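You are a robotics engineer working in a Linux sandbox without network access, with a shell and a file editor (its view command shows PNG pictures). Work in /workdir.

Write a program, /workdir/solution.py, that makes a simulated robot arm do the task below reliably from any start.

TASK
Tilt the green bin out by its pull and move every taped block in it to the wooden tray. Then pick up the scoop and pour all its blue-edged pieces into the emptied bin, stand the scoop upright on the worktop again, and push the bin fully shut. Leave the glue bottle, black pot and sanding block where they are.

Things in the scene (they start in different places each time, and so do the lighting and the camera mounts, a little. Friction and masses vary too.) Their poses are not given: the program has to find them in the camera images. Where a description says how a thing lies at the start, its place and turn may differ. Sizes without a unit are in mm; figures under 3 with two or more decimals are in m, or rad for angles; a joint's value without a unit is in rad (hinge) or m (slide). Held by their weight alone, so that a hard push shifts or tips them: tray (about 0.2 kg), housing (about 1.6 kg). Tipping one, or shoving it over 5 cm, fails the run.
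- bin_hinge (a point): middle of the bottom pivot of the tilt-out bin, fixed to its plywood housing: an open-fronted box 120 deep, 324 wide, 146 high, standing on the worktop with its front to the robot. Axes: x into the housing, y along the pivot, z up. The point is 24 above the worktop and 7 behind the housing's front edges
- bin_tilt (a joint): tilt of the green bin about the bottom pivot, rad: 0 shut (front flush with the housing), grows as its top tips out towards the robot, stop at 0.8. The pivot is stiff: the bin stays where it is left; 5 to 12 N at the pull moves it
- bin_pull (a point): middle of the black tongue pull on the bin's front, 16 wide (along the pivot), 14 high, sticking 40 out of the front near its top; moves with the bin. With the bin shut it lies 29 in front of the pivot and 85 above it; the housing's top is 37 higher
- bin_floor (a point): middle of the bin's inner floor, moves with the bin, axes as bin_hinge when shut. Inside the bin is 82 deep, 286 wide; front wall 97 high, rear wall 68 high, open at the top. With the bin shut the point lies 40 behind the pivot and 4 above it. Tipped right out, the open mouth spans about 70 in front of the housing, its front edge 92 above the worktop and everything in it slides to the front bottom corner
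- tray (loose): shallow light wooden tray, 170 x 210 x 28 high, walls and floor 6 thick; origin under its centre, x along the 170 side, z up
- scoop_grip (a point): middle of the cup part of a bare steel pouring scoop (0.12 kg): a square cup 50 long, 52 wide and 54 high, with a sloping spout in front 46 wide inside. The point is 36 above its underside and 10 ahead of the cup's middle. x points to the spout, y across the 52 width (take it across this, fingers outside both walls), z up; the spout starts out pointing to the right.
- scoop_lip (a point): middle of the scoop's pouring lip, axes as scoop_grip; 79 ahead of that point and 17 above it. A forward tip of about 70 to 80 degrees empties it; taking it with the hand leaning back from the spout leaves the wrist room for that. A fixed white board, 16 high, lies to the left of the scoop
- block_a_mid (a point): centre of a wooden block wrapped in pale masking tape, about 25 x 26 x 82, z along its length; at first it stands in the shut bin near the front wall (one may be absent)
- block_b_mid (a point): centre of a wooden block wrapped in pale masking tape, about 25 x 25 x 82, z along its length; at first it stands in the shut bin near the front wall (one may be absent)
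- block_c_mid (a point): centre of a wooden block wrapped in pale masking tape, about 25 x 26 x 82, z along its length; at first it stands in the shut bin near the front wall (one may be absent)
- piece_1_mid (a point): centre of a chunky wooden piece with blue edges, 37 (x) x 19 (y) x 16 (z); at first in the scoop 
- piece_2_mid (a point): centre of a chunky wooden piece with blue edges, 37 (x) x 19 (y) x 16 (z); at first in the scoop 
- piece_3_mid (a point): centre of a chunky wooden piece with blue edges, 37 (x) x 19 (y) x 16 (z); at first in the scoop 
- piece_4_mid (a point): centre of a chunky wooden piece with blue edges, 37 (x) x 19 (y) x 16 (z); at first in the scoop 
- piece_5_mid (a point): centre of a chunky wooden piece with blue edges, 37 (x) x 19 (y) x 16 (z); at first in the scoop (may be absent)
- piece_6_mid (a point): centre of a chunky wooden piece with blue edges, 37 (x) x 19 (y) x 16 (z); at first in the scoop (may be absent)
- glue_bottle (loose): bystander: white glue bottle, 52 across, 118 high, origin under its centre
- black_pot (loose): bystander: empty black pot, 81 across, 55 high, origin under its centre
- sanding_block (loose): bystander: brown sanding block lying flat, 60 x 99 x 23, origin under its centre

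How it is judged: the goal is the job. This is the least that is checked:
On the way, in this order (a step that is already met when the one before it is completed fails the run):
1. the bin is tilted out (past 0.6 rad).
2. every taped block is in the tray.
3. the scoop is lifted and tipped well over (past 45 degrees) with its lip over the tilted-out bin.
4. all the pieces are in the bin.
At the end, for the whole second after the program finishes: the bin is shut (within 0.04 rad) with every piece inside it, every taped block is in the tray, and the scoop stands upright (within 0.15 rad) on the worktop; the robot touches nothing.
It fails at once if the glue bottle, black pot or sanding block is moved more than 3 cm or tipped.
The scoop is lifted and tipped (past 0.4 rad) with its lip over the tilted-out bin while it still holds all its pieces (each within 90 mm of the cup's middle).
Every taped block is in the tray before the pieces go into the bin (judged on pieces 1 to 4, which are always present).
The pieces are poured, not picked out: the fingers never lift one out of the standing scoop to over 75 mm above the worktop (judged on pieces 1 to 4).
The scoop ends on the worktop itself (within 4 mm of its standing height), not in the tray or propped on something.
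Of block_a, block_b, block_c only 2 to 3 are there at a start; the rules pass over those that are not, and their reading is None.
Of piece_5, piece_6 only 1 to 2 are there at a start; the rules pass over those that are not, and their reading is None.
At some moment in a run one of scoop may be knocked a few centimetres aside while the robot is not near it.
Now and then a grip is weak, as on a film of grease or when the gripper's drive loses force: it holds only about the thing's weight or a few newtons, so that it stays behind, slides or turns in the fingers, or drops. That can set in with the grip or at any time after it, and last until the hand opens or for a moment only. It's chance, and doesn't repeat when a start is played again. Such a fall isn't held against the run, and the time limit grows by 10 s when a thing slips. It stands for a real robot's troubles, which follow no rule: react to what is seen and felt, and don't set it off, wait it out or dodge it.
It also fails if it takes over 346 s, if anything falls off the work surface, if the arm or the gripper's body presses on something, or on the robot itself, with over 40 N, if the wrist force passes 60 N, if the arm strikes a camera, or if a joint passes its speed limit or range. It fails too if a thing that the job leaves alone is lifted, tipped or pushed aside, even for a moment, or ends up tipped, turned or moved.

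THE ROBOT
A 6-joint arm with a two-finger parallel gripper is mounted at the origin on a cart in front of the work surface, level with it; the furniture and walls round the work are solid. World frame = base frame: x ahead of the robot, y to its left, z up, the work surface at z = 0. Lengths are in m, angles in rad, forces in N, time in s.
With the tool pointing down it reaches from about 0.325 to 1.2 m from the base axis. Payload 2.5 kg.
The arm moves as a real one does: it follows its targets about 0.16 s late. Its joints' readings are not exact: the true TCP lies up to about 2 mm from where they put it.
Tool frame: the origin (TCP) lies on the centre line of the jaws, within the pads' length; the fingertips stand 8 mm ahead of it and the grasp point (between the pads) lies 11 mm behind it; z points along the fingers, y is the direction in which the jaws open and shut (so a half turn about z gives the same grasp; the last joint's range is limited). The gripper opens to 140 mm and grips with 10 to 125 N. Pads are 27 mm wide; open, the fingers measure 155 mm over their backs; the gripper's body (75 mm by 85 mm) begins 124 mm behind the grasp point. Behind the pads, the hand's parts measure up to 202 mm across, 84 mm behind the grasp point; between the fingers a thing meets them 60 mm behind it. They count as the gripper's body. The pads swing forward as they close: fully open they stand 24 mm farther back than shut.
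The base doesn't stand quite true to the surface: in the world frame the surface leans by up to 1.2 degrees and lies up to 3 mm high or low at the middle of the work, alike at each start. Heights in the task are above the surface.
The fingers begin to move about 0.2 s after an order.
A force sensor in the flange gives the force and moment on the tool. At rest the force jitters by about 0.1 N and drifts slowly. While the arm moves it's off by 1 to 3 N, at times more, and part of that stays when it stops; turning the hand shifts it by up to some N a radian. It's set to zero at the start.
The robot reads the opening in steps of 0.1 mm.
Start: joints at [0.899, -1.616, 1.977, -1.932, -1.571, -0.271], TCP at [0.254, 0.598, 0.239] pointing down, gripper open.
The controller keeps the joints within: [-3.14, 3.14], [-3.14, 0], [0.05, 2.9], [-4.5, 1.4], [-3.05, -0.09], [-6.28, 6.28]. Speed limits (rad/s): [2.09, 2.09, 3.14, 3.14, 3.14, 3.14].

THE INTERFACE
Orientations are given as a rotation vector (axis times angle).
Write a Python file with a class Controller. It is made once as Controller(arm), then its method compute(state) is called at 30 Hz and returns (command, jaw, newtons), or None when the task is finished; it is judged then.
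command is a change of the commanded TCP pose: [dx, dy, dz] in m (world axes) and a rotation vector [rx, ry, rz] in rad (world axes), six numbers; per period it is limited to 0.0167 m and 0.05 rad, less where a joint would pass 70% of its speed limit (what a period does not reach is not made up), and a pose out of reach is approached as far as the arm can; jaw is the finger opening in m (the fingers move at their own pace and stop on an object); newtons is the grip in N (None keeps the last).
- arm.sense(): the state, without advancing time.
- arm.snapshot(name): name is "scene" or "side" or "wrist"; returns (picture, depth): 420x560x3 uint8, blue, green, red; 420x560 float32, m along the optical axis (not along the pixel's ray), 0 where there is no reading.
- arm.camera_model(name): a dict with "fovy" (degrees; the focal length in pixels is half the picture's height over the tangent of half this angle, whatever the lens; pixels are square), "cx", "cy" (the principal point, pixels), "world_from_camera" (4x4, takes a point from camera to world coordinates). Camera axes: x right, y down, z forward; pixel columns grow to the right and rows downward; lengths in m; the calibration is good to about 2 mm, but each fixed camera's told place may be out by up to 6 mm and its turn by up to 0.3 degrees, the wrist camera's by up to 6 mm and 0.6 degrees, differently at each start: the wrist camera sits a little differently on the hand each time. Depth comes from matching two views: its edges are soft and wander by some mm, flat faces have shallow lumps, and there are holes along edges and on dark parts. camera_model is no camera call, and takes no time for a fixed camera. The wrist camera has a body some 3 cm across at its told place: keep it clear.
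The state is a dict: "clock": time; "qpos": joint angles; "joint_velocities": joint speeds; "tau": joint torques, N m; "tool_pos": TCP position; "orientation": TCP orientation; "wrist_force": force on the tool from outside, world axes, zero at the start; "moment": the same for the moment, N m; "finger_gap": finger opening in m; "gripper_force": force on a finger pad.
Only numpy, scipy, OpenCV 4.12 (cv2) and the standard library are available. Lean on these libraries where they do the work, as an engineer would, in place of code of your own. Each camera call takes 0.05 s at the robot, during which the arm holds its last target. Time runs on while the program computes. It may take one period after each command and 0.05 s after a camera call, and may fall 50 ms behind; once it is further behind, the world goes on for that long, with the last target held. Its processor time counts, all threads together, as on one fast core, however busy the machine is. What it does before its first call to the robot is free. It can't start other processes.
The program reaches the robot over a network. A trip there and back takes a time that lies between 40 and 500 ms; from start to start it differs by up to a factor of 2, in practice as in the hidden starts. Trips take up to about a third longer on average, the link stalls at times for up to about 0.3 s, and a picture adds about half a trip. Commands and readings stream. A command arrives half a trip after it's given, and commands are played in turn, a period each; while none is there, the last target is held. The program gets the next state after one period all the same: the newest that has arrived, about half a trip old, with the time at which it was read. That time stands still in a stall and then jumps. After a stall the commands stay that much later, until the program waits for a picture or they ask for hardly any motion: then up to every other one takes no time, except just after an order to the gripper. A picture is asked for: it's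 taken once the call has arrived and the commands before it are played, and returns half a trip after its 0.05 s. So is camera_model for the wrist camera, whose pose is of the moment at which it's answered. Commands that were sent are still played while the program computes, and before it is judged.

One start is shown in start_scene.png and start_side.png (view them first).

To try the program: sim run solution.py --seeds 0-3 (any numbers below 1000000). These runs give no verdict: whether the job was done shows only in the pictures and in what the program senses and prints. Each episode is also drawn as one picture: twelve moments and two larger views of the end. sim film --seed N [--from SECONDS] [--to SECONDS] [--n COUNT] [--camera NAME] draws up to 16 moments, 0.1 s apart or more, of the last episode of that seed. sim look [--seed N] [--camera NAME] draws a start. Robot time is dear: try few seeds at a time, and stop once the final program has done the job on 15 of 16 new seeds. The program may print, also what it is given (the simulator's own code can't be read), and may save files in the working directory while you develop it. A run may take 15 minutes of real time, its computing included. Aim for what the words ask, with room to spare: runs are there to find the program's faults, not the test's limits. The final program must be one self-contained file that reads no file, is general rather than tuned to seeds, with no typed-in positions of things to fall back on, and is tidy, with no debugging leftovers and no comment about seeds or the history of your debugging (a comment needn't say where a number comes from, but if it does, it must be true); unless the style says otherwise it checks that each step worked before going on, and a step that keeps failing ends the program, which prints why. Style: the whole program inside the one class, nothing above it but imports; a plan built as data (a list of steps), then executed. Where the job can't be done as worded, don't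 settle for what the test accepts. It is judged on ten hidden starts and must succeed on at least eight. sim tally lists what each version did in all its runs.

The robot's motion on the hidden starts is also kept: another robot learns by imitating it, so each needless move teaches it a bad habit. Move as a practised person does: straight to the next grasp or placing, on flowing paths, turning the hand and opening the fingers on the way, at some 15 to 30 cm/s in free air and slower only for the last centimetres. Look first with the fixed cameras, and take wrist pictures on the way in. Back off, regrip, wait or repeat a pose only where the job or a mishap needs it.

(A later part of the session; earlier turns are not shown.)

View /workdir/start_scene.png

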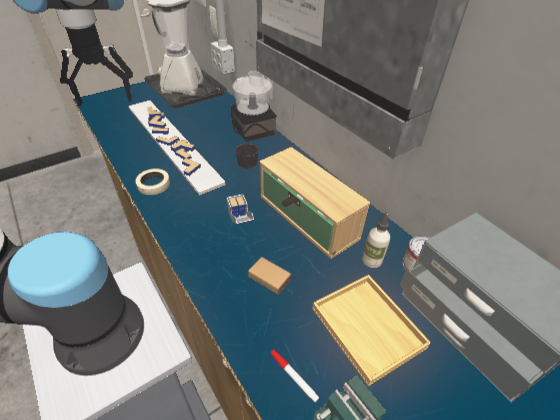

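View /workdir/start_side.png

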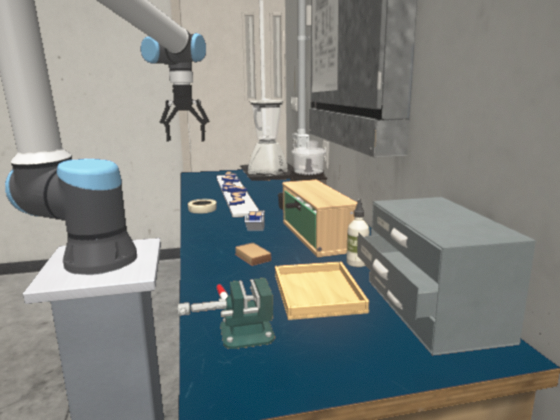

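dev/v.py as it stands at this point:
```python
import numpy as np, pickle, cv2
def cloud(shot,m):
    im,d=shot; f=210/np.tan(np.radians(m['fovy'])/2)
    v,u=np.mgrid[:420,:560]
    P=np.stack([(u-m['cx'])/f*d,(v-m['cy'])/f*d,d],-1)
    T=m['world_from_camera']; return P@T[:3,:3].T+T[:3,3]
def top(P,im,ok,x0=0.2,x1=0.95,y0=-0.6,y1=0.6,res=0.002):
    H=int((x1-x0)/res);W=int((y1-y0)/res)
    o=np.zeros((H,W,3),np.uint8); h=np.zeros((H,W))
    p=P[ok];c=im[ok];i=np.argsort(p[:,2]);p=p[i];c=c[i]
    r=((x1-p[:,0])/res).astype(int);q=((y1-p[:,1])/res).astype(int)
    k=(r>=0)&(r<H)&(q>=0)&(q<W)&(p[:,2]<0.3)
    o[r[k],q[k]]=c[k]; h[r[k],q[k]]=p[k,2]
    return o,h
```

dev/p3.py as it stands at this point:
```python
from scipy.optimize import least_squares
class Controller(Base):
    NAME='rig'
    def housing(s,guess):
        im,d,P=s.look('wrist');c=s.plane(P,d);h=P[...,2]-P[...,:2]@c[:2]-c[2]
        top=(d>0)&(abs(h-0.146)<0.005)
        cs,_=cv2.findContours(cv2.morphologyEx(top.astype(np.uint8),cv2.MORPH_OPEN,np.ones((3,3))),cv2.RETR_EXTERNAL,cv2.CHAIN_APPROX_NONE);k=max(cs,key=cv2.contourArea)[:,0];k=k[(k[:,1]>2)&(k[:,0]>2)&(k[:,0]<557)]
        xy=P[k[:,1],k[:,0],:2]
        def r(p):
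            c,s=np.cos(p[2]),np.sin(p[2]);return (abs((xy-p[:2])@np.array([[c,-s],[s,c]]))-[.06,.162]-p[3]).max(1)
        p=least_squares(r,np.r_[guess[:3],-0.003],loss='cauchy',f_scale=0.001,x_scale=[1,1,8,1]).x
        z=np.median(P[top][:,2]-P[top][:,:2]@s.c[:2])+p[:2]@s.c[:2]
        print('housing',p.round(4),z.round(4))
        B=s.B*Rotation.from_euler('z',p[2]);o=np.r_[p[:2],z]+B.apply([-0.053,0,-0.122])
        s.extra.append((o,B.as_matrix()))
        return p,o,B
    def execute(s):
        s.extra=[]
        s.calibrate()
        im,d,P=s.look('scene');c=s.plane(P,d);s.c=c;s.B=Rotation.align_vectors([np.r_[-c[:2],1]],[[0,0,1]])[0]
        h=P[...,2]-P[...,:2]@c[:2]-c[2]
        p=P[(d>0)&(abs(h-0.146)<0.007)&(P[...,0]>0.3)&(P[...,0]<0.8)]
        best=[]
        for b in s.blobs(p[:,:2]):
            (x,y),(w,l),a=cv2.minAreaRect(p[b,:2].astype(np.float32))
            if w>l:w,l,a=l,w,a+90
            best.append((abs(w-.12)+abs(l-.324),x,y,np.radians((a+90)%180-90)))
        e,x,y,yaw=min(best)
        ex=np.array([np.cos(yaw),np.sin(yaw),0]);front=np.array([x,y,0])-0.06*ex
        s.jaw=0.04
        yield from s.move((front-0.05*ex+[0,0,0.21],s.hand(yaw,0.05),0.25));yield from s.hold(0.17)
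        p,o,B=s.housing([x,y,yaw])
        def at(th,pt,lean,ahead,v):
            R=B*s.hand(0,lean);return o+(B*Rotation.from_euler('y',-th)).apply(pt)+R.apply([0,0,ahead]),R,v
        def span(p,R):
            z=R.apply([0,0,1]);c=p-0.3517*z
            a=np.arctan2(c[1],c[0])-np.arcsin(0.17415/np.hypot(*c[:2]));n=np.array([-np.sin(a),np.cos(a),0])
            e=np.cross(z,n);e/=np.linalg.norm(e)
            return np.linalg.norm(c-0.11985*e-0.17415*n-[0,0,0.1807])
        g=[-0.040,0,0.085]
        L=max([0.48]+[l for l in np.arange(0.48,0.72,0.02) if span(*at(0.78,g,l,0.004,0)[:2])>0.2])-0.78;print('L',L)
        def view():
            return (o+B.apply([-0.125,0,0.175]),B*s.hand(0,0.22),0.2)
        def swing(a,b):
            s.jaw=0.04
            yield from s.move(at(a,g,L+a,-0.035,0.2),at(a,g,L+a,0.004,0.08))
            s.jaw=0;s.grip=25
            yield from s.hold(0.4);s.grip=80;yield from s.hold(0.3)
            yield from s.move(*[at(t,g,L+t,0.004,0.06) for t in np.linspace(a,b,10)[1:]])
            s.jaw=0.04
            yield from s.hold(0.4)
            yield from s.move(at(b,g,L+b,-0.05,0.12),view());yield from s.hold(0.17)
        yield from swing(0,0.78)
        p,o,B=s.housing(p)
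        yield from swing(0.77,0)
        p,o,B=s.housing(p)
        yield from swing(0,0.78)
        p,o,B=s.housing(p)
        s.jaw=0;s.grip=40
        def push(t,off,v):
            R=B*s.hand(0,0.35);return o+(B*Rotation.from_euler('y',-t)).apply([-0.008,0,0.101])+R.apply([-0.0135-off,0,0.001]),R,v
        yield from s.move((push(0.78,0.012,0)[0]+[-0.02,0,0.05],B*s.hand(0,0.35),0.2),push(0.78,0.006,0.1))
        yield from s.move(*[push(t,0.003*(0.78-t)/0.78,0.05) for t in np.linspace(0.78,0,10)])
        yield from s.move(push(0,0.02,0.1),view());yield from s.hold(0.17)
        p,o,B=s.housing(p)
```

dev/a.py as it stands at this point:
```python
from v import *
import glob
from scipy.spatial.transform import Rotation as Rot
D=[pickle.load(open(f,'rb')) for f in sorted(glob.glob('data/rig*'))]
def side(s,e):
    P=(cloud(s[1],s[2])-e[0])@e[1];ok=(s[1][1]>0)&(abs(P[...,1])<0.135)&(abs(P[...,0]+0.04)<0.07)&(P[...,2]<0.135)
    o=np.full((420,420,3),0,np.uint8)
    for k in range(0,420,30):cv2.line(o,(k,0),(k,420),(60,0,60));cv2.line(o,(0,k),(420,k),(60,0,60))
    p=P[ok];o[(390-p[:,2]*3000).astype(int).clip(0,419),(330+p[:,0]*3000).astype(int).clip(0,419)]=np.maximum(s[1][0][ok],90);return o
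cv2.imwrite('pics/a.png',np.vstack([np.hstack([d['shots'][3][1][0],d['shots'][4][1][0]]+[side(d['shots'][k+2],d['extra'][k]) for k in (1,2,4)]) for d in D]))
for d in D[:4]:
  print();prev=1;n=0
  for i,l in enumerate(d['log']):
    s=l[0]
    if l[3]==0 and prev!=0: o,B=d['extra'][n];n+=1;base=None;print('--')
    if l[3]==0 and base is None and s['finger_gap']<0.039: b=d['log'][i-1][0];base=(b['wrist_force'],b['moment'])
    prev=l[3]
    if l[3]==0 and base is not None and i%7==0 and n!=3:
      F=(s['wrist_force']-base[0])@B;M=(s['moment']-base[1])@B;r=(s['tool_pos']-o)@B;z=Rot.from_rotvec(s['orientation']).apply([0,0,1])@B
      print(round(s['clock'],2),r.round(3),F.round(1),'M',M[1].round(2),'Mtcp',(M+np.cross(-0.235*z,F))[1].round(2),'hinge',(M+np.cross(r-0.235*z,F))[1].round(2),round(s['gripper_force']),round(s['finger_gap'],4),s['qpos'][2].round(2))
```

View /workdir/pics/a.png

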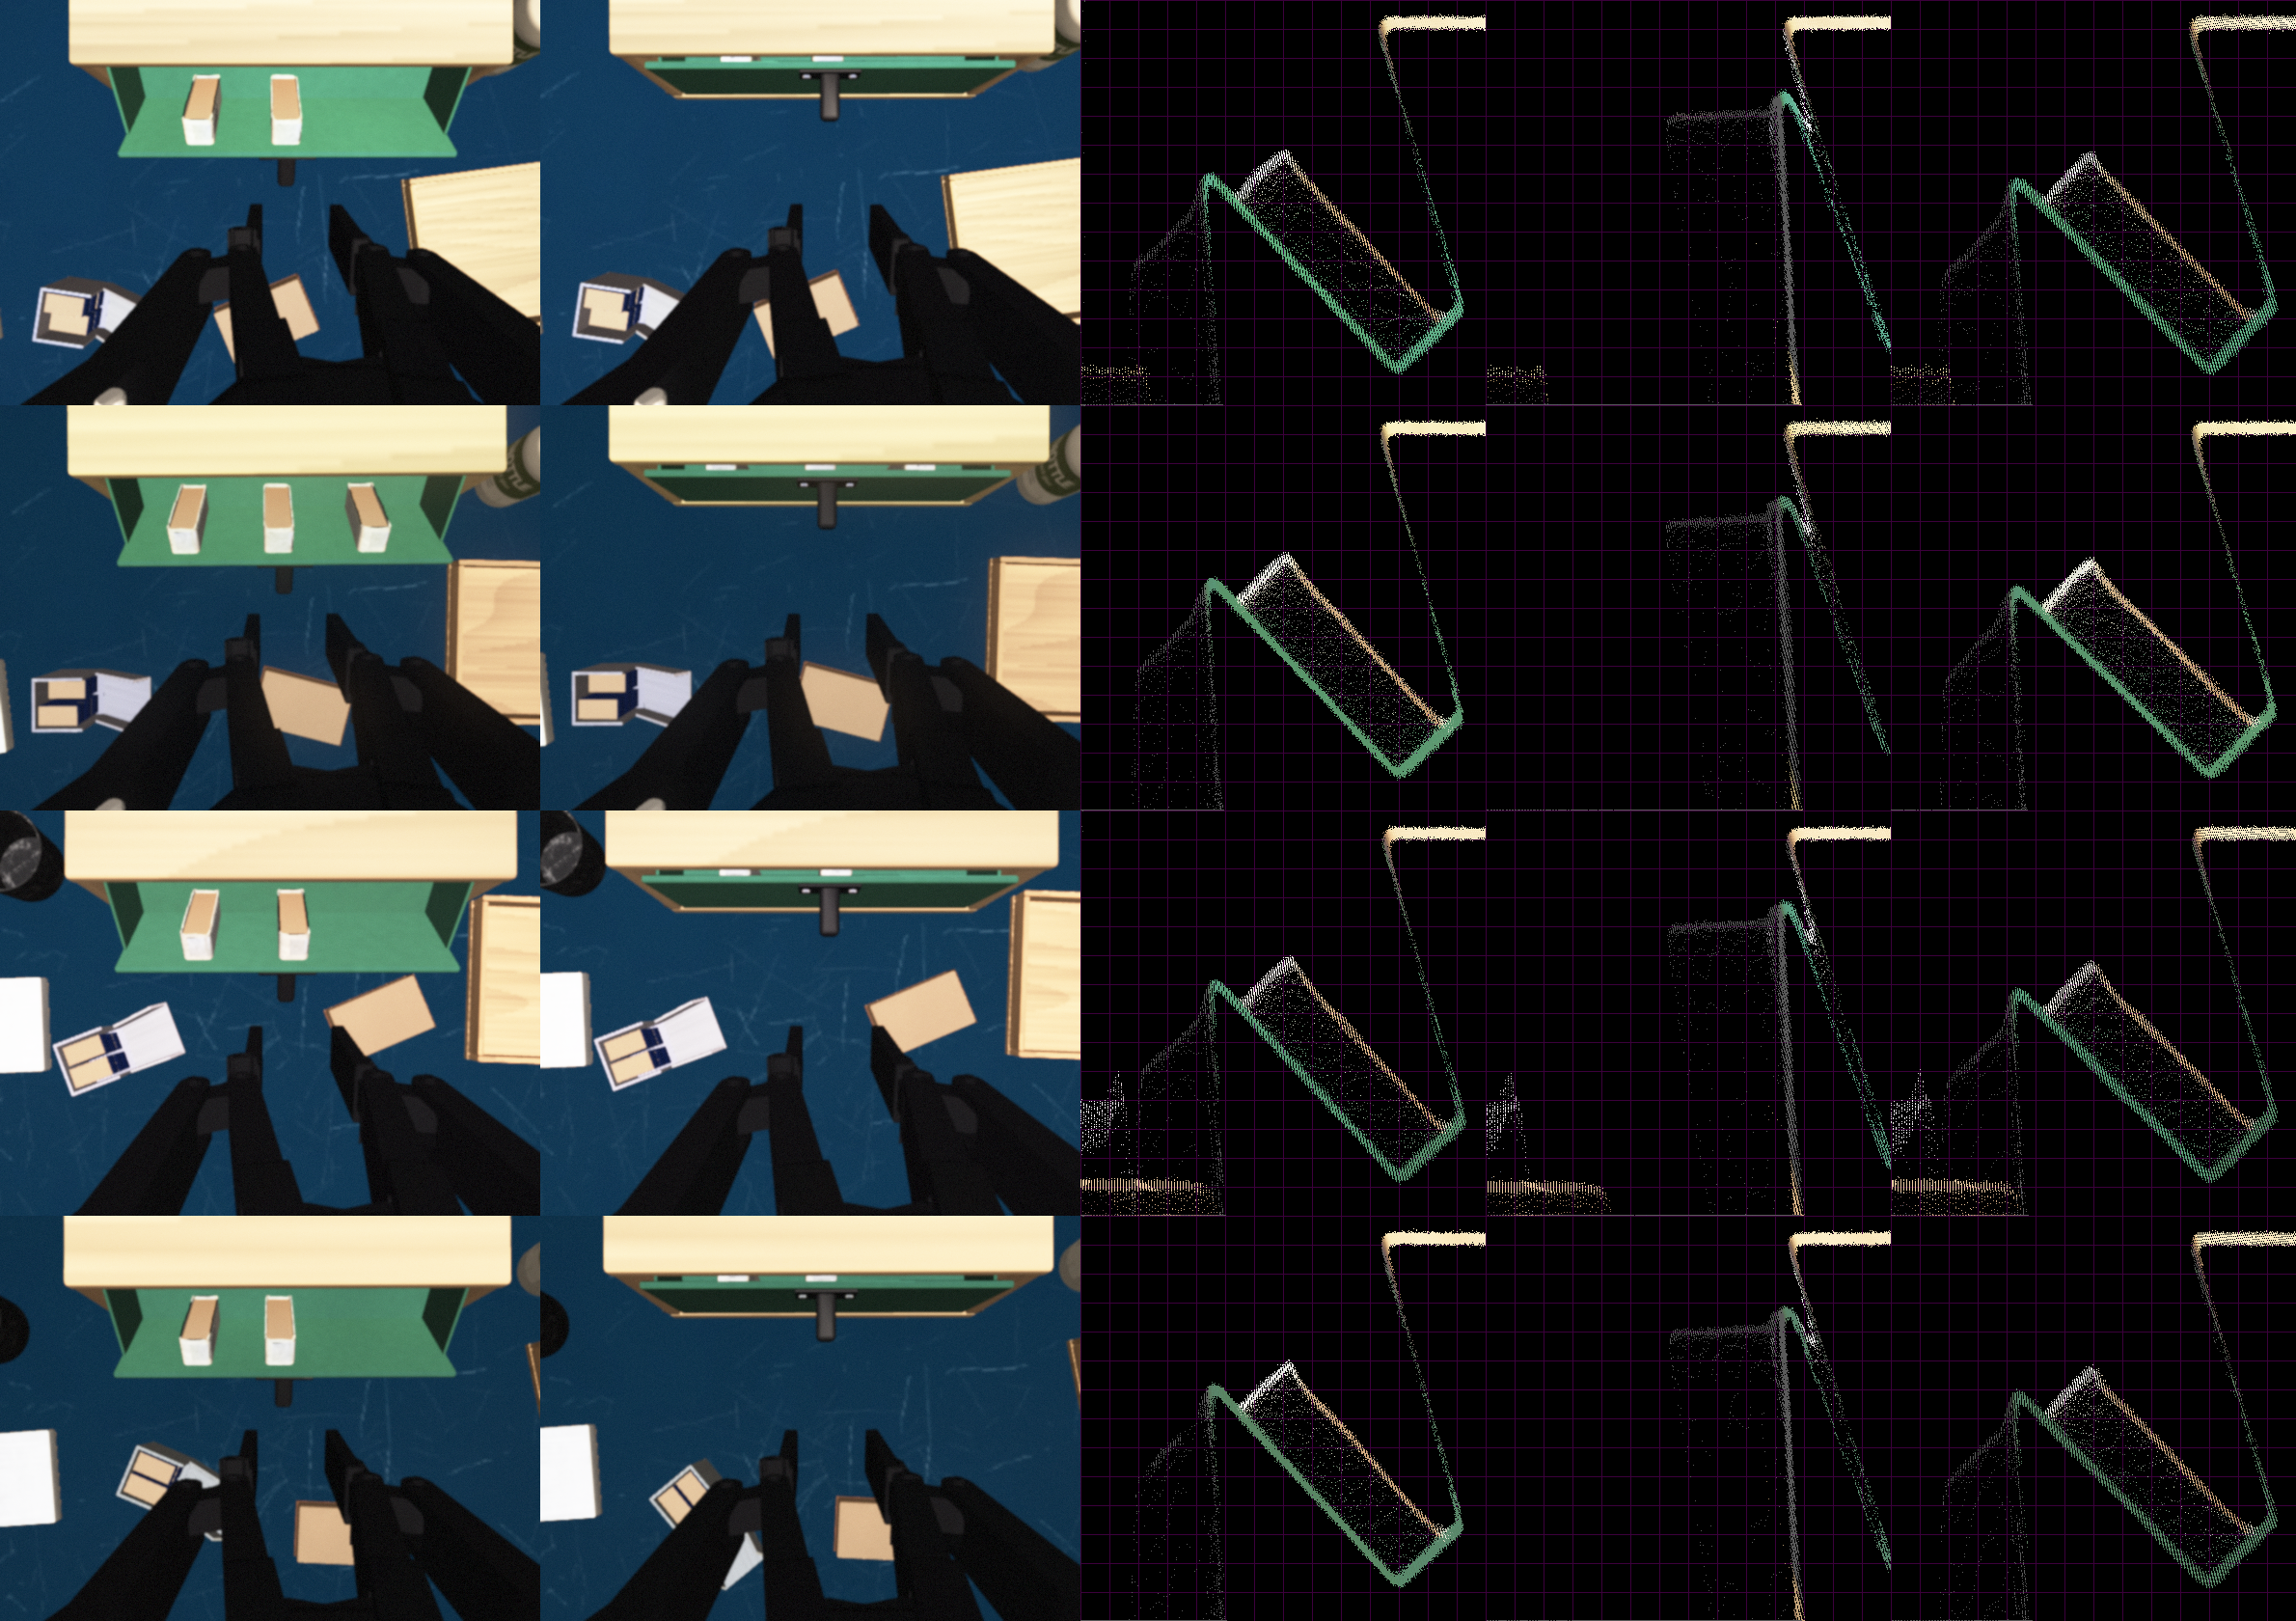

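```bash
cd /workdir; python3 - <<'E'
s=open('dev/p3.py').read()
s=s.replace("'rig'","'push'").replace("-0.053,0,-0.122","-0.0505,0,-0.122").replace("s.grip=80","s.grip=40").replace("g=[-0.040","g=[-0.041")
s=s[:s.index("        yield from swing(0.77,0)")]
s+='''        s.jaw=0.06;s.grip=40
        def push(t,off,v):
            R=B*s.hand(0,0.25);Q=B*Rotation.from_euler('y',-t)
            if t>0.25: return o+Q.apply([-0.006,0,0.100])+R.apply([-0.0135-off,0,0.012-0.005]),R,v
            return o+Q.apply([-0.006,0,0.088])+R.apply([-0.0135-off,0,-0.005]),R,v
        yield from s.move((push(0.78,0.012,0)[0]+[-0.015,0,0.05],B*s.hand(0,0.25),0.2),push(0.78,0.006,0.1))
        yield from s.move(*[push(t,0.003*t/0.78-0.001,0.05) for t in np.linspace(0.78,0,10)])
        s.jaw=0.04
        yield from s.move(push(0,0.02,0.1),view());yield from s.hold(0.17)
        p,o,B=s.housing(p)
'''
open('dev/p4.py','w').write(s)
E
cat dev/base.py dev/p4.py > dev/run.py; sim run dev/run.py --seeds 4-7
cat > dev/a.py <<'E'
from v import *
import glob
from scipy.spatial.transform import Rotation as Rot
D=[pickle.load(open(f,'rb')) for f in sorted(glob.glob('data/push*'))]
def side(s,e):
    P=(cloud(s[1],s[2])-e[0])@e[1];ok=(s[1][1]>0)&(abs(P[...,1])<0.135)&(abs(P[...,0]+0.04)<0.07)&(P[...,2]<0.135)
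    o=np.full((420,420,3),0,np.uint8)
    for k in range(0,420,30):cv2.line(o,(k,0),(k,420),(60,0,60));cv2.line(o,(0,k),(420,k),(60,0,60))
    p=P[ok];o[(390-p[:,2]*3000).astype(int).clip(0,419),(330+p[:,0]*3000).astype(int).clip(0,419)]=np.maximum(s[1][0][ok],90);return o
cv2.imwrite('pics/a.png',np.vstack([np.hstack([d['shots'][4][1][0]]+[side(d['shots'][k+2],d['extra'][k]) for k in (1,2)]) for d in D]))
for d in D[:4]:
  print();base=None;o,B=d['extra'][1]
  for i,l in enumerate(d['log']):
    s=l[0]
    r=(s['tool_pos']-o)@B
    if l[3]==0.06 and base is None and r[2]<0.065: base=(s['wrist_force'],s['moment'])
    if base is not None and i%6==0 and r[2]<0.1:
      F=(s['wrist_force']-base[0])@B;M=(s['moment']-base[1])@B
      print(round(s['clock'],2),r.round(3),F.round(1),'M',M[1].round(2))
E
python3 dev/a.py
```

View /workdir/pics/a.png

```text
seed 4: ran (17.74 s, 0.2 s of it while the program computed)
  peaks (forces smoothed over 0.04 s; joint_speed as a share of its limit): {'wrist_N': 37.94, 'joint_speed': 0.56}
  printed:
    cal [ 0.0009 -0.      0.0061]
    housing [ 0.6837 -0.0101 -0.1021 -0.0019] 0.1429
    L -0.11999999999999988
    housing [ 0.6821 -0.0089 -0.0934 -0.0015] 0.1427
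    housing [ 0.6902 -0.0089 -0.0889 -0.0018] 0.143
seed 5: ran (17.62 s, 0.11 s of it while the program computed)
  peaks (forces smoothed over 0.04 s; joint_speed as a share of its limit): {'wrist_N': 36.92, 'joint_speed': 0.54}
  printed:
    cal [0.0037 0.0014 0.004 ]
    housing [ 0.6788 -0.0243 -0.1145 -0.001 ] 0.1427
    L -0.1399999999999999
    housing [ 0.6775 -0.0247 -0.1127 -0.0013] 0.1426
    housing [ 0.6984 -0.0269 -0.1162 -0.0018] 0.1427
seed 6: ran (16.46 s, 0.15 s of it while the program computed)
  peaks (forces smoothed over 0.04 s; joint_speed as a share of its limit): {'wrist_N': 33.74, 'joint_speed': 0.38}
  printed:
    cal [-0.0008  0.0016 -0.0035]
    housing [ 0.6108  0.057  -0.0327 -0.0027] 0.145
    L -0.30000000000000004
    housing [ 0.6087  0.0579 -0.0309 -0.0025] 0.1451
    housing [ 0.6223  0.0585 -0.0278 -0.002 ] 0.1453
seed 7: ran (17.47 s, 0.15 s of it while the program computed)
  peaks (forces smoothed over 0.04 s; joint_speed as a share of its limit): {'wrist_N': 28.19, 'joint_speed': 0.5}
  printed:
    cal [-0.001  -0.0017 -0.0004]
    housing [ 0.6522  0.0588 -0.0669 -0.0027] 0.1446
    L -0.17999999999999994
    housing [ 0.6497  0.0594 -0.0618 -0.0026] 0.1443
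    housing [ 0.6562  0.0591 -0.0574 -0.0025] 0.1456
seed 4 drawn, picture: /workdir/pics/film_28_4.png
seed 5 drawn, picture: /workdir/pics/film_28_5.png
seed 6 drawn, picture: /workdir/pics/film_28_6.png
seed 7 drawn, picture: /workdir/pics/film_28_7.png
4 run

12.48 [-0.093 -0.     0.059] [-0.6  0.7 -0.8] M 0.02
12.68 [-0.092 -0.     0.056] [-0.9  0.  -0.1] M 0.04
12.88 [-0.09   0.     0.056] [-1.3  0.6 -0.9] M 0.08
13.08 [-0.084  0.     0.06 ] [-5.   0.5 -4.7] M 1.78
13.28 [-0.077  0.     0.066] [-4.6  0.5 -5.1] M 1.65
13.48 [-0.069  0.     0.072] [-4.7  0.4 -4.8] M 1.64
13.68 [-0.06   0.     0.077] [-5.   0.1 -4.3] M 1.68
13.88 [-0.051  0.     0.081] [-5.2  0.3 -3.1] M 1.68
14.08 [-0.042  0.     0.085] [-5.6  0.3 -2.9] M 1.68
14.28 [-0.032  0.     0.087] [-5.6  0.3 -1.2] M 1.69
14.48 [-0.023  0.     0.089] [-5.7  0.2  0.8] M 1.55
14.68 [-0.02   0.     0.089] [-5.7  0.2  1.1] M 1.45
14.88 [-0.021 -0.     0.089] [-0.4  0.3 -0.3] M -0.06
15.08 [-0.034 -0.     0.089] [ 0.3  1.3 -2. ] M -0.03

12.64 [-0.093 -0.     0.058] [-0.6  0.5  0.1] M 0.02
12.83 [-0.092  0.     0.055] [-0.4  0.   0. ] M 0.03
13.03 [-0.089  0.     0.057] [-0.9  0.5 -0.2] M 0.06
13.24 [-0.083  0.     0.062] [-6.  -0.1 -3.5] M 2.0
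13.44 [-0.075  0.     0.067] [-4.6  0.  -3.6] M 1.78
13.65 [-0.067  0.     0.073] [-5.4 -0.  -3.4] M 1.79
13.84 [-0.058  0.     0.078] [-5.1 -0.2 -2.1] M 1.81
14.04 [-0.049  0.     0.082] [-6.   0.7 -0.3] M 1.86
14.24 [-0.04   0.     0.086] [-6.7 -0.   1.6] M 1.82
14.44 [-0.03   0.     0.088] [-5.9 -0.3  2.4] M 1.7
14.64 [-0.022  0.     0.089] [-5.5  0.6  2.2] M 1.39
14.84 [-0.02  0.    0.09] [-5.   0.3  2.5] M 1.23
15.04 [-0.022 -0.     0.089] [ 0.3 -0.2  0.1] M -0.07
15.24 [-0.038 -0.     0.09 ] [ 0.6 -0.5 -1.2] M -0.01

11.34 [-0.095  0.     0.063] [0. 0. 0.] M 0.0
11.55 [-0.092  0.     0.056] [-0.1 -0.1 -0. ] M 0.02
11.75 [-0.091  0.     0.056] [-0.3 -0.1  0.1] M 0.05
11.95 [-0.086  0.     0.059] [-0.5 -0.6 -0.9] M 0.03
12.15 [-0.08   0.     0.064] [-4.1 -0.4 -4.7] M 1.69
12.35 [-0.072  0.     0.07 ] [-3.9 -1.1 -3.6] M 1.69
12.54 [-0.064  0.     0.075] [-4.3 -0.7 -3.4] M 1.67
12.75 [-0.054  0.     0.08 ] [-5.1 -0.4 -3.1] M 1.67
12.94 [-0.045  0.     0.084] [-4.8 -0.1 -1.9] M 1.69
13.15 [-0.035  0.     0.087] [-5.1  0.5  0.2] M 1.71
13.34 [-0.026  0.     0.089] [-5.1 -0.5  0.9] M 1.6
13.54 [-0.021  0.     0.089] [-5.  -0.3  1.5] M 1.35
13.74 [-0.02   0.     0.089] [-0.9 -0.5 -0.4] M 0.32
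13.94 [-0.027 -0.     0.088] [ 0.6 -0.1 -0.7] M -0.09
14.15 [-0.048 -0.     0.097] [ 0.5  0.2 -0.6] M -0.02

12.65 [-0.093 -0.     0.057] [0.5 0.8 0.6] M -0.04
12.85 [-0.091 -0.     0.056] [ 0.1  0.5 -0. ] M 0.02
13.04 [-0.085 -0.     0.059] [ 0.  -0.1 -0.1] M -0.01
13.24 [-0.079  0.     0.065] [-3.6 -0.1 -3.7] M 1.62
13.45 [-0.07   0.     0.071] [-4.  -0.1  2.4] M 1.39
13.65 [-0.061 -0.     0.077] [-0.3 -0.5  0.1] M 0.0
13.85 [-0.052 -0.     0.081] [ 0.2  0.  -0.2] M -0.0
14.05 [-0.043 -0.     0.085] [ 0.1 -0.4 -0.1] M 0.0
14.25 [-0.033 -0.     0.087] [-0.1 -0.3  0.5] M -0.0
14.45 [-0.024 -0.     0.089] [ 0.3 -0.1 -0.6] M -0.04
14.65 [-0.02 -0.    0.09] [-0.1 -0.  -0. ] M -0.01
14.85 [-0.022 -0.     0.089] [ 1.3 -0.1  0.5] M -0.1
15.04 [-0.035 -0.     0.089] [ 1.  -0.  -0.1] M -0.05
```

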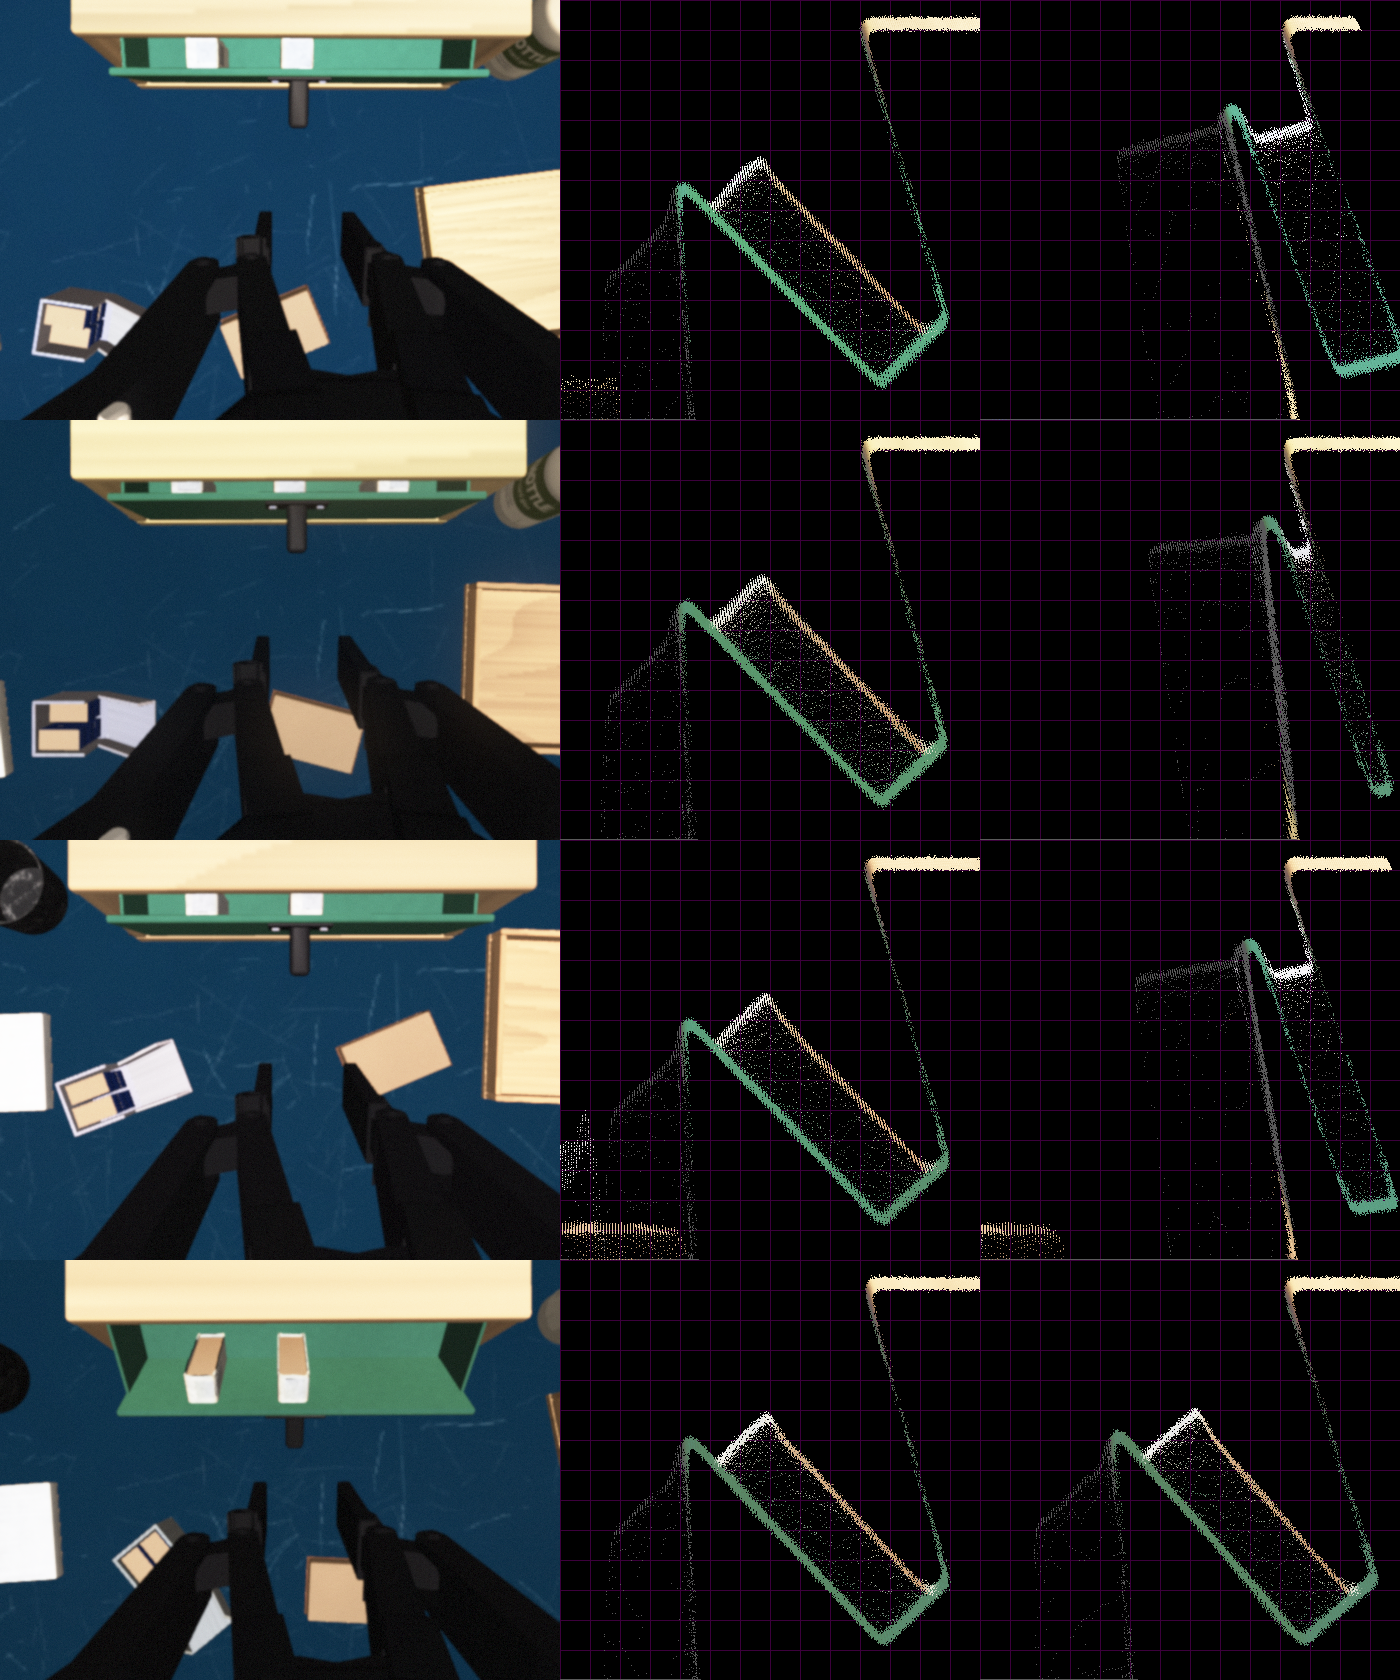

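```bash
cd /workdir; cat > dev/a.py <<'E'
from v import *
import glob,sys
from scipy.spatial.transform import Rotation as Rot
for nm in('push','rig'):
 D=[pickle.load(open(f,'rb')) for f in sorted(glob.glob(f'data/{nm}*'))]
 for d in D[:2] if nm=='push' else D[2:3]:
  print();base=None;o,B=d['extra'][0];n=0
  for i,l in enumerate(d['log']):
    s=l[0]
    r=(s['tool_pos']-o)@B
    if l[3]==0 and base is None: base=(s['wrist_force'],s['moment'])
    if base is not None:
      n+=1
      if (n<100 or (nm=='rig' and 165<n<280)) and (n%3==0 or 8<n<20):
        F=(s['wrist_force']-base[0])@B;M=(s['moment']-base[1])@B
        print(round(s['clock'],2),r.round(4),F.round(1),'M',M[1].round(2),round(s['gripper_force']),round(s['finger_gap'],4))
E
python3 dev/a.py
```

```text

6.28 [-0.0397 -0.      0.094 ] [-0.3  0.2 -0.2] M 0.02 0 0.04
6.38 [-0.0407 -0.0001  0.0875] [ 0.1  0.4 -0.7] M 0.01 0 0.04
6.48 [-0.0413 -0.      0.0834] [ 0.7 -0.  -0.4] M -0.02 0 0.04
6.52 [-0.0414 -0.      0.0826] [ 0.5  0.3 -0.3] M 0.0 0 0.04
6.55 [-0.0415  0.      0.0821] [ 0.1 -0.  -0.2] M 0.01 0 0.04
6.58 [-0.0416 -0.      0.0817] [ 0.2  0.  -0. ] M 0.01 0 0.04
6.62 [-0.0416 -0.      0.0814] [ 0.2 -0.  -0.5] M -0.0 0 0.04
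6.64 [-0.0416 -0.      0.0813] [ 0.2 -0.  -0.2] M -0.01 0 0.04
6.68 [-0.0416  0.      0.0812] [ 0.4 -0.1 -0. ] M -0.01 0 0.04
6.72 [-0.0416 -0.      0.0812] [ 0.3 -0.4 -0.1] M -0.02 0 0.0376
6.75 [-0.0415 -0.      0.0811] [ 0.6 -0.4 -0. ] M -0.01 0 0.0301
6.78 [-0.0416 -0.      0.0811] [ 0.5 -0.1  0. ] M -0.01 0 0.0219
6.82 [-0.0415  0.0003  0.0811] [ -1.8 -20.2  11. ] M 0.99 28 0.0148
6.88 [-0.0414  0.0001  0.0812] [-0.2  1.7  2.4] M 0.19 27 0.0146
6.98 [-0.0414  0.0001  0.0813] [-0.9  1.7  4.3] M 0.61 43 0.0138
7.08 [-0.0414  0.0001  0.0813] [-0.8  2.   4.4] M 0.59 43 0.0138
7.18 [-0.0413  0.0001  0.0813] [-1.1  2.1  4.4] M 0.61 43 0.0138
7.28 [-0.0414  0.0001  0.0813] [-1.   1.7  4.4] M 0.61 43 0.0138
7.38 [-0.0414  0.0001  0.0813] [0.2 2.8 5.4] M 0.39 43 0.0138
7.48 [-0.0418  0.0001  0.081 ] [2.7 4.5 7.9] M -0.03 43 0.0138
7.58 [-0.0438  0.0001  0.0798] [-2.7  4.1 16.9] M 2.09 44 0.0138
7.68 [-0.0475 -0.      0.0776] [-10.2   4.6  26.8] M 4.21 45 0.0138
7.78 [-0.052  -0.0001  0.0747] [-15.    3.6  34.1] M 5.47 46 0.0138
7.88 [-0.0565 -0.0002  0.071 ] [-13.4   2.3  29.7] M 4.31 45 0.0138
7.97 [-0.0605 -0.0003  0.0674] [-13.9   2.1  27.4] M 3.69 45 0.0138
8.08 [-0.065  -0.0004  0.0626] [-14.    0.8  25.2] M 3.07 45 0.0138
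8.18 [-0.0689 -0.0004  0.0579] [-14.2   0.3  23.1] M 2.62 45 0.0138
8.28 [-0.0724 -0.0005  0.053 ] [-14.9   0.5  21.4] M 2.19 45 0.0138
8.38 [-0.0756 -0.0005  0.0479] [-15.2   0.6  19.3] M 1.87 45 0.0138
8.48 [-0.0785 -0.0006  0.0424] [-15.3   0.3  18.6] M 1.67 44 0.0138
8.57 [-0.081  -0.0006  0.0373] [-13.1   0.3  15.6] M 1.18 44 0.0138
8.68 [-0.083  -0.0006  0.033 ] [-0.1 -0.3  6.3] M -1.18 43 0.0138
8.78 [-0.0847 -0.0005  0.0302] [-1.1 -0.2  5.7] M -0.74 43 0.0138
8.88 [-0.0855 -0.0004  0.0293] [-1.3 -0.2  5.1] M -0.47 42 0.0138
8.98 [-0.0856 -0.0003  0.0292] [-1.3 -0.8  4.4] M -0.28 42 0.0138
9.08 [-0.0864 -0.0001  0.0285] [-7.1  0.4  0.8] M 2.18 0 0.032
9.18 [-0.0865 -0.      0.0284] [-6.6  0.4  0.8] M 2.14 0 0.04
9.28 [-0.0865 -0.      0.0284] [-6.6  0.4  0.9] M 2.14 0 0.04
9.38 [-0.0867 -0.      0.0285] [-6.4  0.5  0.7] M 2.16 0 0.04
9.48 [-0.0878 -0.      0.03  ] [-6.8 -0.1  0.1] M 2.15 0 0.04

6.42 [-0.04    0.      0.0934] [ 1.2  0.2 -0.1] M -0.03 0 0.04
6.52 [-0.0408  0.      0.087 ] [ 0.7  0.7 -0.1] M -0.01 0 0.04
6.62 [-0.0413  0.      0.0832] [ 0.7  0.3 -0.1] M -0.01 0 0.04
6.65 [-0.0414  0.      0.0825] [0.8 0.  0. ] M -0.02 0 0.04
6.68 [-0.0414  0.      0.0819] [ 0.7  0.2 -0.1] M -0.01 0 0.04
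6.72 [-0.0415  0.      0.0816] [ 0.9  0.1 -0.4] M -0.02 0 0.04
6.75 [-0.0415 -0.      0.0814] [ 1.1  0.3 -0. ] M -0.01 0 0.04
6.78 [-0.0415  0.      0.0812] [0.9 0.3 0.1] M -0.01 0 0.04
6.82 [-0.0415  0.      0.0812] [ 1.1  0.4 -0.1] M -0.01 0 0.04
6.85 [-0.0415  0.      0.0811] [1.  0.4 0.1] M -0.02 0 0.036
6.88 [-0.0415  0.      0.0811] [1.2 0.3 0.1] M -0.03 0 0.028
6.92 [-0.0415  0.      0.0811] [1.  0.1 0.2] M -0.01 0 0.0198
6.94 [-0.0414  0.0003  0.0811] [ -0.8 -13.1  13.2] M 1.07 28 0.0146
7.03 [-0.0413  0.0001  0.0812] [-0.1  2.2  3.5] M 0.4 27 0.0146
7.12 [-0.0413  0.0001  0.0813] [-1.1  2.2  5.4] M 0.85 43 0.0138
7.22 [-0.0413  0.0001  0.0813] [-1.1  2.2  5.5] M 0.83 43 0.0138
7.32 [-0.0413  0.0001  0.0813] [-1.3  2.2  5.6] M 0.83 43 0.0138
7.42 [-0.0413  0.0001  0.0813] [-1.1  2.2  5.6] M 0.85 43 0.0138
7.52 [-0.0414  0.0002  0.0813] [-0.3  3.2  6.3] M 0.56 43 0.0138
7.62 [-0.0418  0.0002  0.0809] [2.6 4.7 8.2] M 0.11 43 0.0138
7.72 [-0.044   0.0001  0.0797] [-2.3  5.4 16.8] M 2.11 44 0.0138
7.82 [-0.0478  0.0001  0.0774] [-7.4  5.3 24.4] M 3.77 45 0.0138
7.92 [-0.0523  0.      0.0743] [-14.1   6.6  31.4] M 5.29 45 0.0138
8.03 [-0.0573 -0.0001  0.0703] [-14.3   3.7  27.8] M 4.58 45 0.0138
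8.12 [-0.0613 -0.0002  0.0665] [-13.4   2.1  23.9] M 3.93 45 0.0138
8.21 [-0.0651 -0.0003  0.0624] [-12.4   1.3  21.5] M 3.35 45 0.0138
8.32 [-0.0694 -0.0003  0.0573] [-12.2   1.9  18.4] M 2.87 45 0.0138
8.42 [-0.0729 -0.0004  0.0523] [-13.    0.6  16.1] M 2.44 44 0.0138
8.51 [-0.0758 -0.0004  0.0475] [-12.3   0.8  13.9] M 2.13 44 0.0138
8.62 [-0.0789 -0.0004  0.0416] [-10.9   0.1  12.6] M 1.88 44 0.0138
8.72 [-0.0815 -0.0005  0.0362] [-7.1  0.5  7.7] M 0.93 44 0.0138
8.82 [-0.0834 -0.0004  0.0322] [ 5.6  0.  -0.7] M -0.93 42 0.0138
8.92 [-0.085  -0.0003  0.0299] [ 5.   0.2 -1.5] M -0.5 42 0.0138
9.02 [-0.0856 -0.0003  0.0291] [ 5.3 -0.1 -2.2] M -0.22 42 0.0138
9.12 [-0.0858 -0.0003  0.029 ] [ 5.4 -0.8 -2. ] M -0.05 42 0.0138
9.22 [-0.0864 -0.      0.0285] [-0.4  0.6 -3.6] M 1.82 0 0.034
9.32 [-0.0864 -0.      0.0285] [-0.4  0.4 -3.9] M 1.79 0 0.04
9.41 [-0.0865  0.      0.0284] [-0.5  0.5 -3.7] M 1.81 0 0.04
9.52 [-0.0867 -0.      0.0287] [ 0.   0.3 -3.9] M 1.8 0 0.04
9.62 [-0.088  -0.      0.0303] [ 0.1 -0.  -4.7] M 1.8 0 0.04

5.32 [-0.0393  0.      0.0874] [ 0.4 -0.   0.2] M 0.02 0 0.04
5.42 [-0.0407  0.      0.0833] [0.4 0.1 0.4] M -0.0 0 0.04
5.52 [-0.0411  0.      0.0819] [0.3 0.  0.9] M 0.01 0 0.04
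5.56 [-0.0412  0.      0.0815] [ 0.2 -0.6  0.7] M 0.01 0 0.04
5.58 [-0.0412  0.      0.0814] [ 0.6 -0.3  0.6] M 0.0 0 0.04
5.62 [-0.0412  0.      0.0814] [0.6 0.  0.9] M 0.01 0 0.04
5.66 [-0.0412  0.      0.0813] [ 0.7 -0.4  0.6] M -0.0 0 0.0376
5.68 [-0.0412  0.      0.0812] [ 0.4 -0.3  0.7] M 0.0 0 0.0321
5.72 [-0.0412  0.      0.0812] [0.5 0.  0.7] M 0.0 0 0.0219
5.75 [-0.0412  0.      0.0812] [0.5 0.7 4.3] M 0.21 4 0.0156
5.78 [-0.0412  0.0001  0.0813] [-0.8  1.4  4.6] M 0.75 27 0.0146
5.83 [-0.0412  0.0001  0.0813] [-0.8  1.3  4. ] M 0.75 27 0.0146
5.85 [-0.0412  0.0001  0.0813] [-8.9  1.7 30.1] M 5.76 77 0.0118
5.92 [-0.0411  0.0001  0.0815] [-2.9  1.3  8.9] M 1.86 81 0.0118
6.03 [-0.0412  0.0001  0.0814] [-2.7  1.3  8.7] M 1.86 81 0.0118
6.12 [-0.0411  0.0001  0.0815] [-2.8  1.3  8.4] M 1.84 81 0.0118
6.22 [-0.0411  0.0001  0.0815] [-2.7  1.2  8.6] M 1.85 81 0.0118
6.32 [-0.0411  0.0001  0.0814] [-1.8  2.5  9.8] M 1.8 81 0.0118
6.42 [-0.0414  0.0001  0.0812] [ 0.3  3.8 13.6] M 1.5 82 0.0118
6.52 [-0.0434  0.0001  0.0801] [-1.9  4.5 16.6] M 2.59 82 0.0118
6.62 [-0.0475  0.      0.0775] [-4.2  3.1 19.2] M 3.39 82 0.0118
6.72 [-0.0517  0.      0.0747] [-4.7  4.  20. ] M 3.56 82 0.0118
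6.83 [-0.0569  0.      0.0707] [-5.9  2.8 20.7] M 3.82 82 0.0118
6.92 [-0.0615 -0.      0.0666] [-7.7  2.6 21.6] M 4.22 82 0.0118
7.03 [-0.0658 -0.      0.0623] [-10.9   2.6  22.2] M 4.78 83 0.0118
7.12 [-0.0694 -0.0001  0.058 ] [-7.8  2.2 17.9] M 3.75 82 0.0118
7.22 [-0.0733 -0.0001  0.0527] [-8.6  1.4 17.1] M 3.94 82 0.0118
7.32 [-0.0763 -0.0002  0.0481] [-6.7  1.5 15.7] M 3.29 82 0.0118
7.42 [-0.0793 -0.0002  0.0427] [-5.8  1.2 14.4] M 3.15 82 0.0118
7.53 [-0.0821 -0.0002  0.0369] [-2.  -0.9 10.1] M 2.18 81 0.0118
7.62 [-0.084  -0.0002  0.0327] [ 6.7 -0.6  5. ] M 0.44 80 0.0118
7.72 [-0.0854 -0.0001  0.0302] [ 5.9 -0.6  5.3] M 0.76 80 0.0118
7.83 [-0.0861 -0.0001  0.0292] [ 6.3 -0.5  4.5] M 0.9 80 0.0118
7.92 [-0.0862 -0.0001  0.0289] [ 6.5 -0.6  4.3] M 1.02 80 0.0118
8.03 [-0.0864  0.      0.0287] [1.6 0.  6. ] M 1.79 0 0.0299
8.12 [-0.0864  0.      0.0287] [ 1.5 -0.   5.7] M 1.78 0 0.04
8.22 [-0.0864  0.      0.0287] [ 1.5 -0.   6. ] M 1.77 0 0.04
8.32 [-0.0866  0.      0.0289] [1.8 0.  5.8] M 1.77 0 0.04
8.42 [-0.0873  0.      0.0303] [2.1 0.4 5. ] M 1.78 0 0.04
8.52 [-0.0897 -0.      0.0348] [2.  0.4 4.9] M 1.76 0 0.04
11.14 [-0.0996  0.0008  0.0485] [2.2 0.2 5.7] M 1.77 0 0.04
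11.25 [-0.0958  0.0008  0.0408] [ 1.7 -0.   5.4] M 1.73 0 0.04
11.34 [-0.0932  0.0008  0.0355] [1.7 0.1 5.8] M 1.76 0 0.04
11.45 [-0.0914  0.0008  0.0316] [1.6 0.1 5.4] M 1.76 0 0.04
11.55 [-0.0907  0.0009  0.0302] [1.6 0.1 5.7] M 1.76 0 0.04
11.65 [-0.0904  0.0009  0.0298] [ 1.5 -0.2  5.5] M 1.76 0 0.04
11.75 [-0.0903  0.0009  0.0298] [ 1.7 -0.   5.9] M 1.74 0 0.0219
11.85 [-0.0902  0.0008  0.0298] [0.6 0.1 7.9] M 1.75 27 0.0145
11.95 [-0.0902  0.0008  0.0298] [ 0.8 -0.3  7.1] M 1.71 82 0.0111
12.05 [-0.0902  0.0008  0.0298] [ 0.4 -0.   7.4] M 1.73 82 0.0111
12.15 [-0.0902  0.0008  0.0298] [ 0.6 -0.3  7.4] M 1.76 82 0.0111
12.24 [-0.0902  0.0008  0.0298] [ 0.5 -0.2  7.2] M 1.75 82 0.0111
12.35 [-0.0903  0.0008  0.0298] [ 4.3 -1.7  2.6] M 1.3 82 0.0111
12.45 [-0.0902  0.0009  0.0303] [ 3.1 -1.1  0.6] M 1.6 82 0.0111
12.54 [-0.0896  0.0009  0.0319] [-4.3 -1.   4.5] M 3.09 83 0.0111
12.64 [-0.0877  0.0009  0.0358] [-3.8 -0.7  5. ] M 2.83 83 0.0111
12.75 [-0.0846  0.0008  0.0413] [-4.9 -0.1  5.5] M 2.6 83 0.0111
12.85 [-0.0815  0.0008  0.0467] [-5.3  0.1  6.1] M 2.5 83 0.0111
12.94 [-0.0785  0.0008  0.0514] [-4.7  0.1  7.6] M 2.48 83 0.0111
13.04 [-0.0749  0.0008  0.0564] [-5.7 -0.6  7.6] M 2.51 83 0.0111
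13.15 [-0.0706  0.0008  0.0615] [-5.8  0.9 10.7] M 2.65 83 0.0111
13.25 [-0.0664  0.0008  0.0659] [-8.  -0.2 12.5] M 2.98 84 0.0111
13.34 [-0.0623  0.0008  0.0696] [-7.7 -0.7 13.8] M 3.3 84 0.0111
13.44 [-0.0576  0.0007  0.0735] [-9.3  0.1 15.8] M 3.69 84 0.0111
13.54 [-0.0528  0.0007  0.077 ] [-10.7   0.8  21.5] M 4.72 85 0.0111
13.64 [-0.0487  0.0007  0.0798] [-11.4   1.2  27.6] M 5.96 85 0.0111
13.74 [-0.0462  0.0007  0.0814] [-11.    1.2  28.8] M 6.05 85 0.0111
13.85 [-0.0451  0.0007  0.0821] [-10.9   0.7  28.2] M 5.76 85 0.0111
13.94 [-0.045   0.0008  0.0822] [-9.7  0.1 24.7] M 4.99 85 0.0111
14.05 [-0.0452  0.0009  0.0815] [-0.1 -0.1 -0.2] M -0.01 0 0.0294
14.15 [-0.0454  0.0009  0.0813] [0.  0.  0.3] M -0.01 0 0.04
14.24 [-0.0454  0.0009  0.0813] [ 0.1 -0.   0.2] M 0.0 0 0.04
14.34 [-0.0453  0.0009  0.0815] [0.2 0.3 0.2] M -0.0 0 0.04
14.45 [-0.0449  0.0009  0.0833] [-0.6  0.6 -0.7] M 0.0 0 0.04
14.55 [-0.0433  0.0009  0.0884] [-0.1 -0.1 -0.6] M -0.02 0 0.04
14.65 [-0.0406  0.0009  0.0971] [ 0.3 -0.4 -0.5] M -0.03 0 0.04
14.74 [-0.0375  0.0009  0.1068] [ 0.3 -0.3 -0.2] M -0.05 0 0.04
14.84 [-0.0352  0.0008  0.1178] [ 1.3  0.2 -0.6] M -0.19 0 0.04
```

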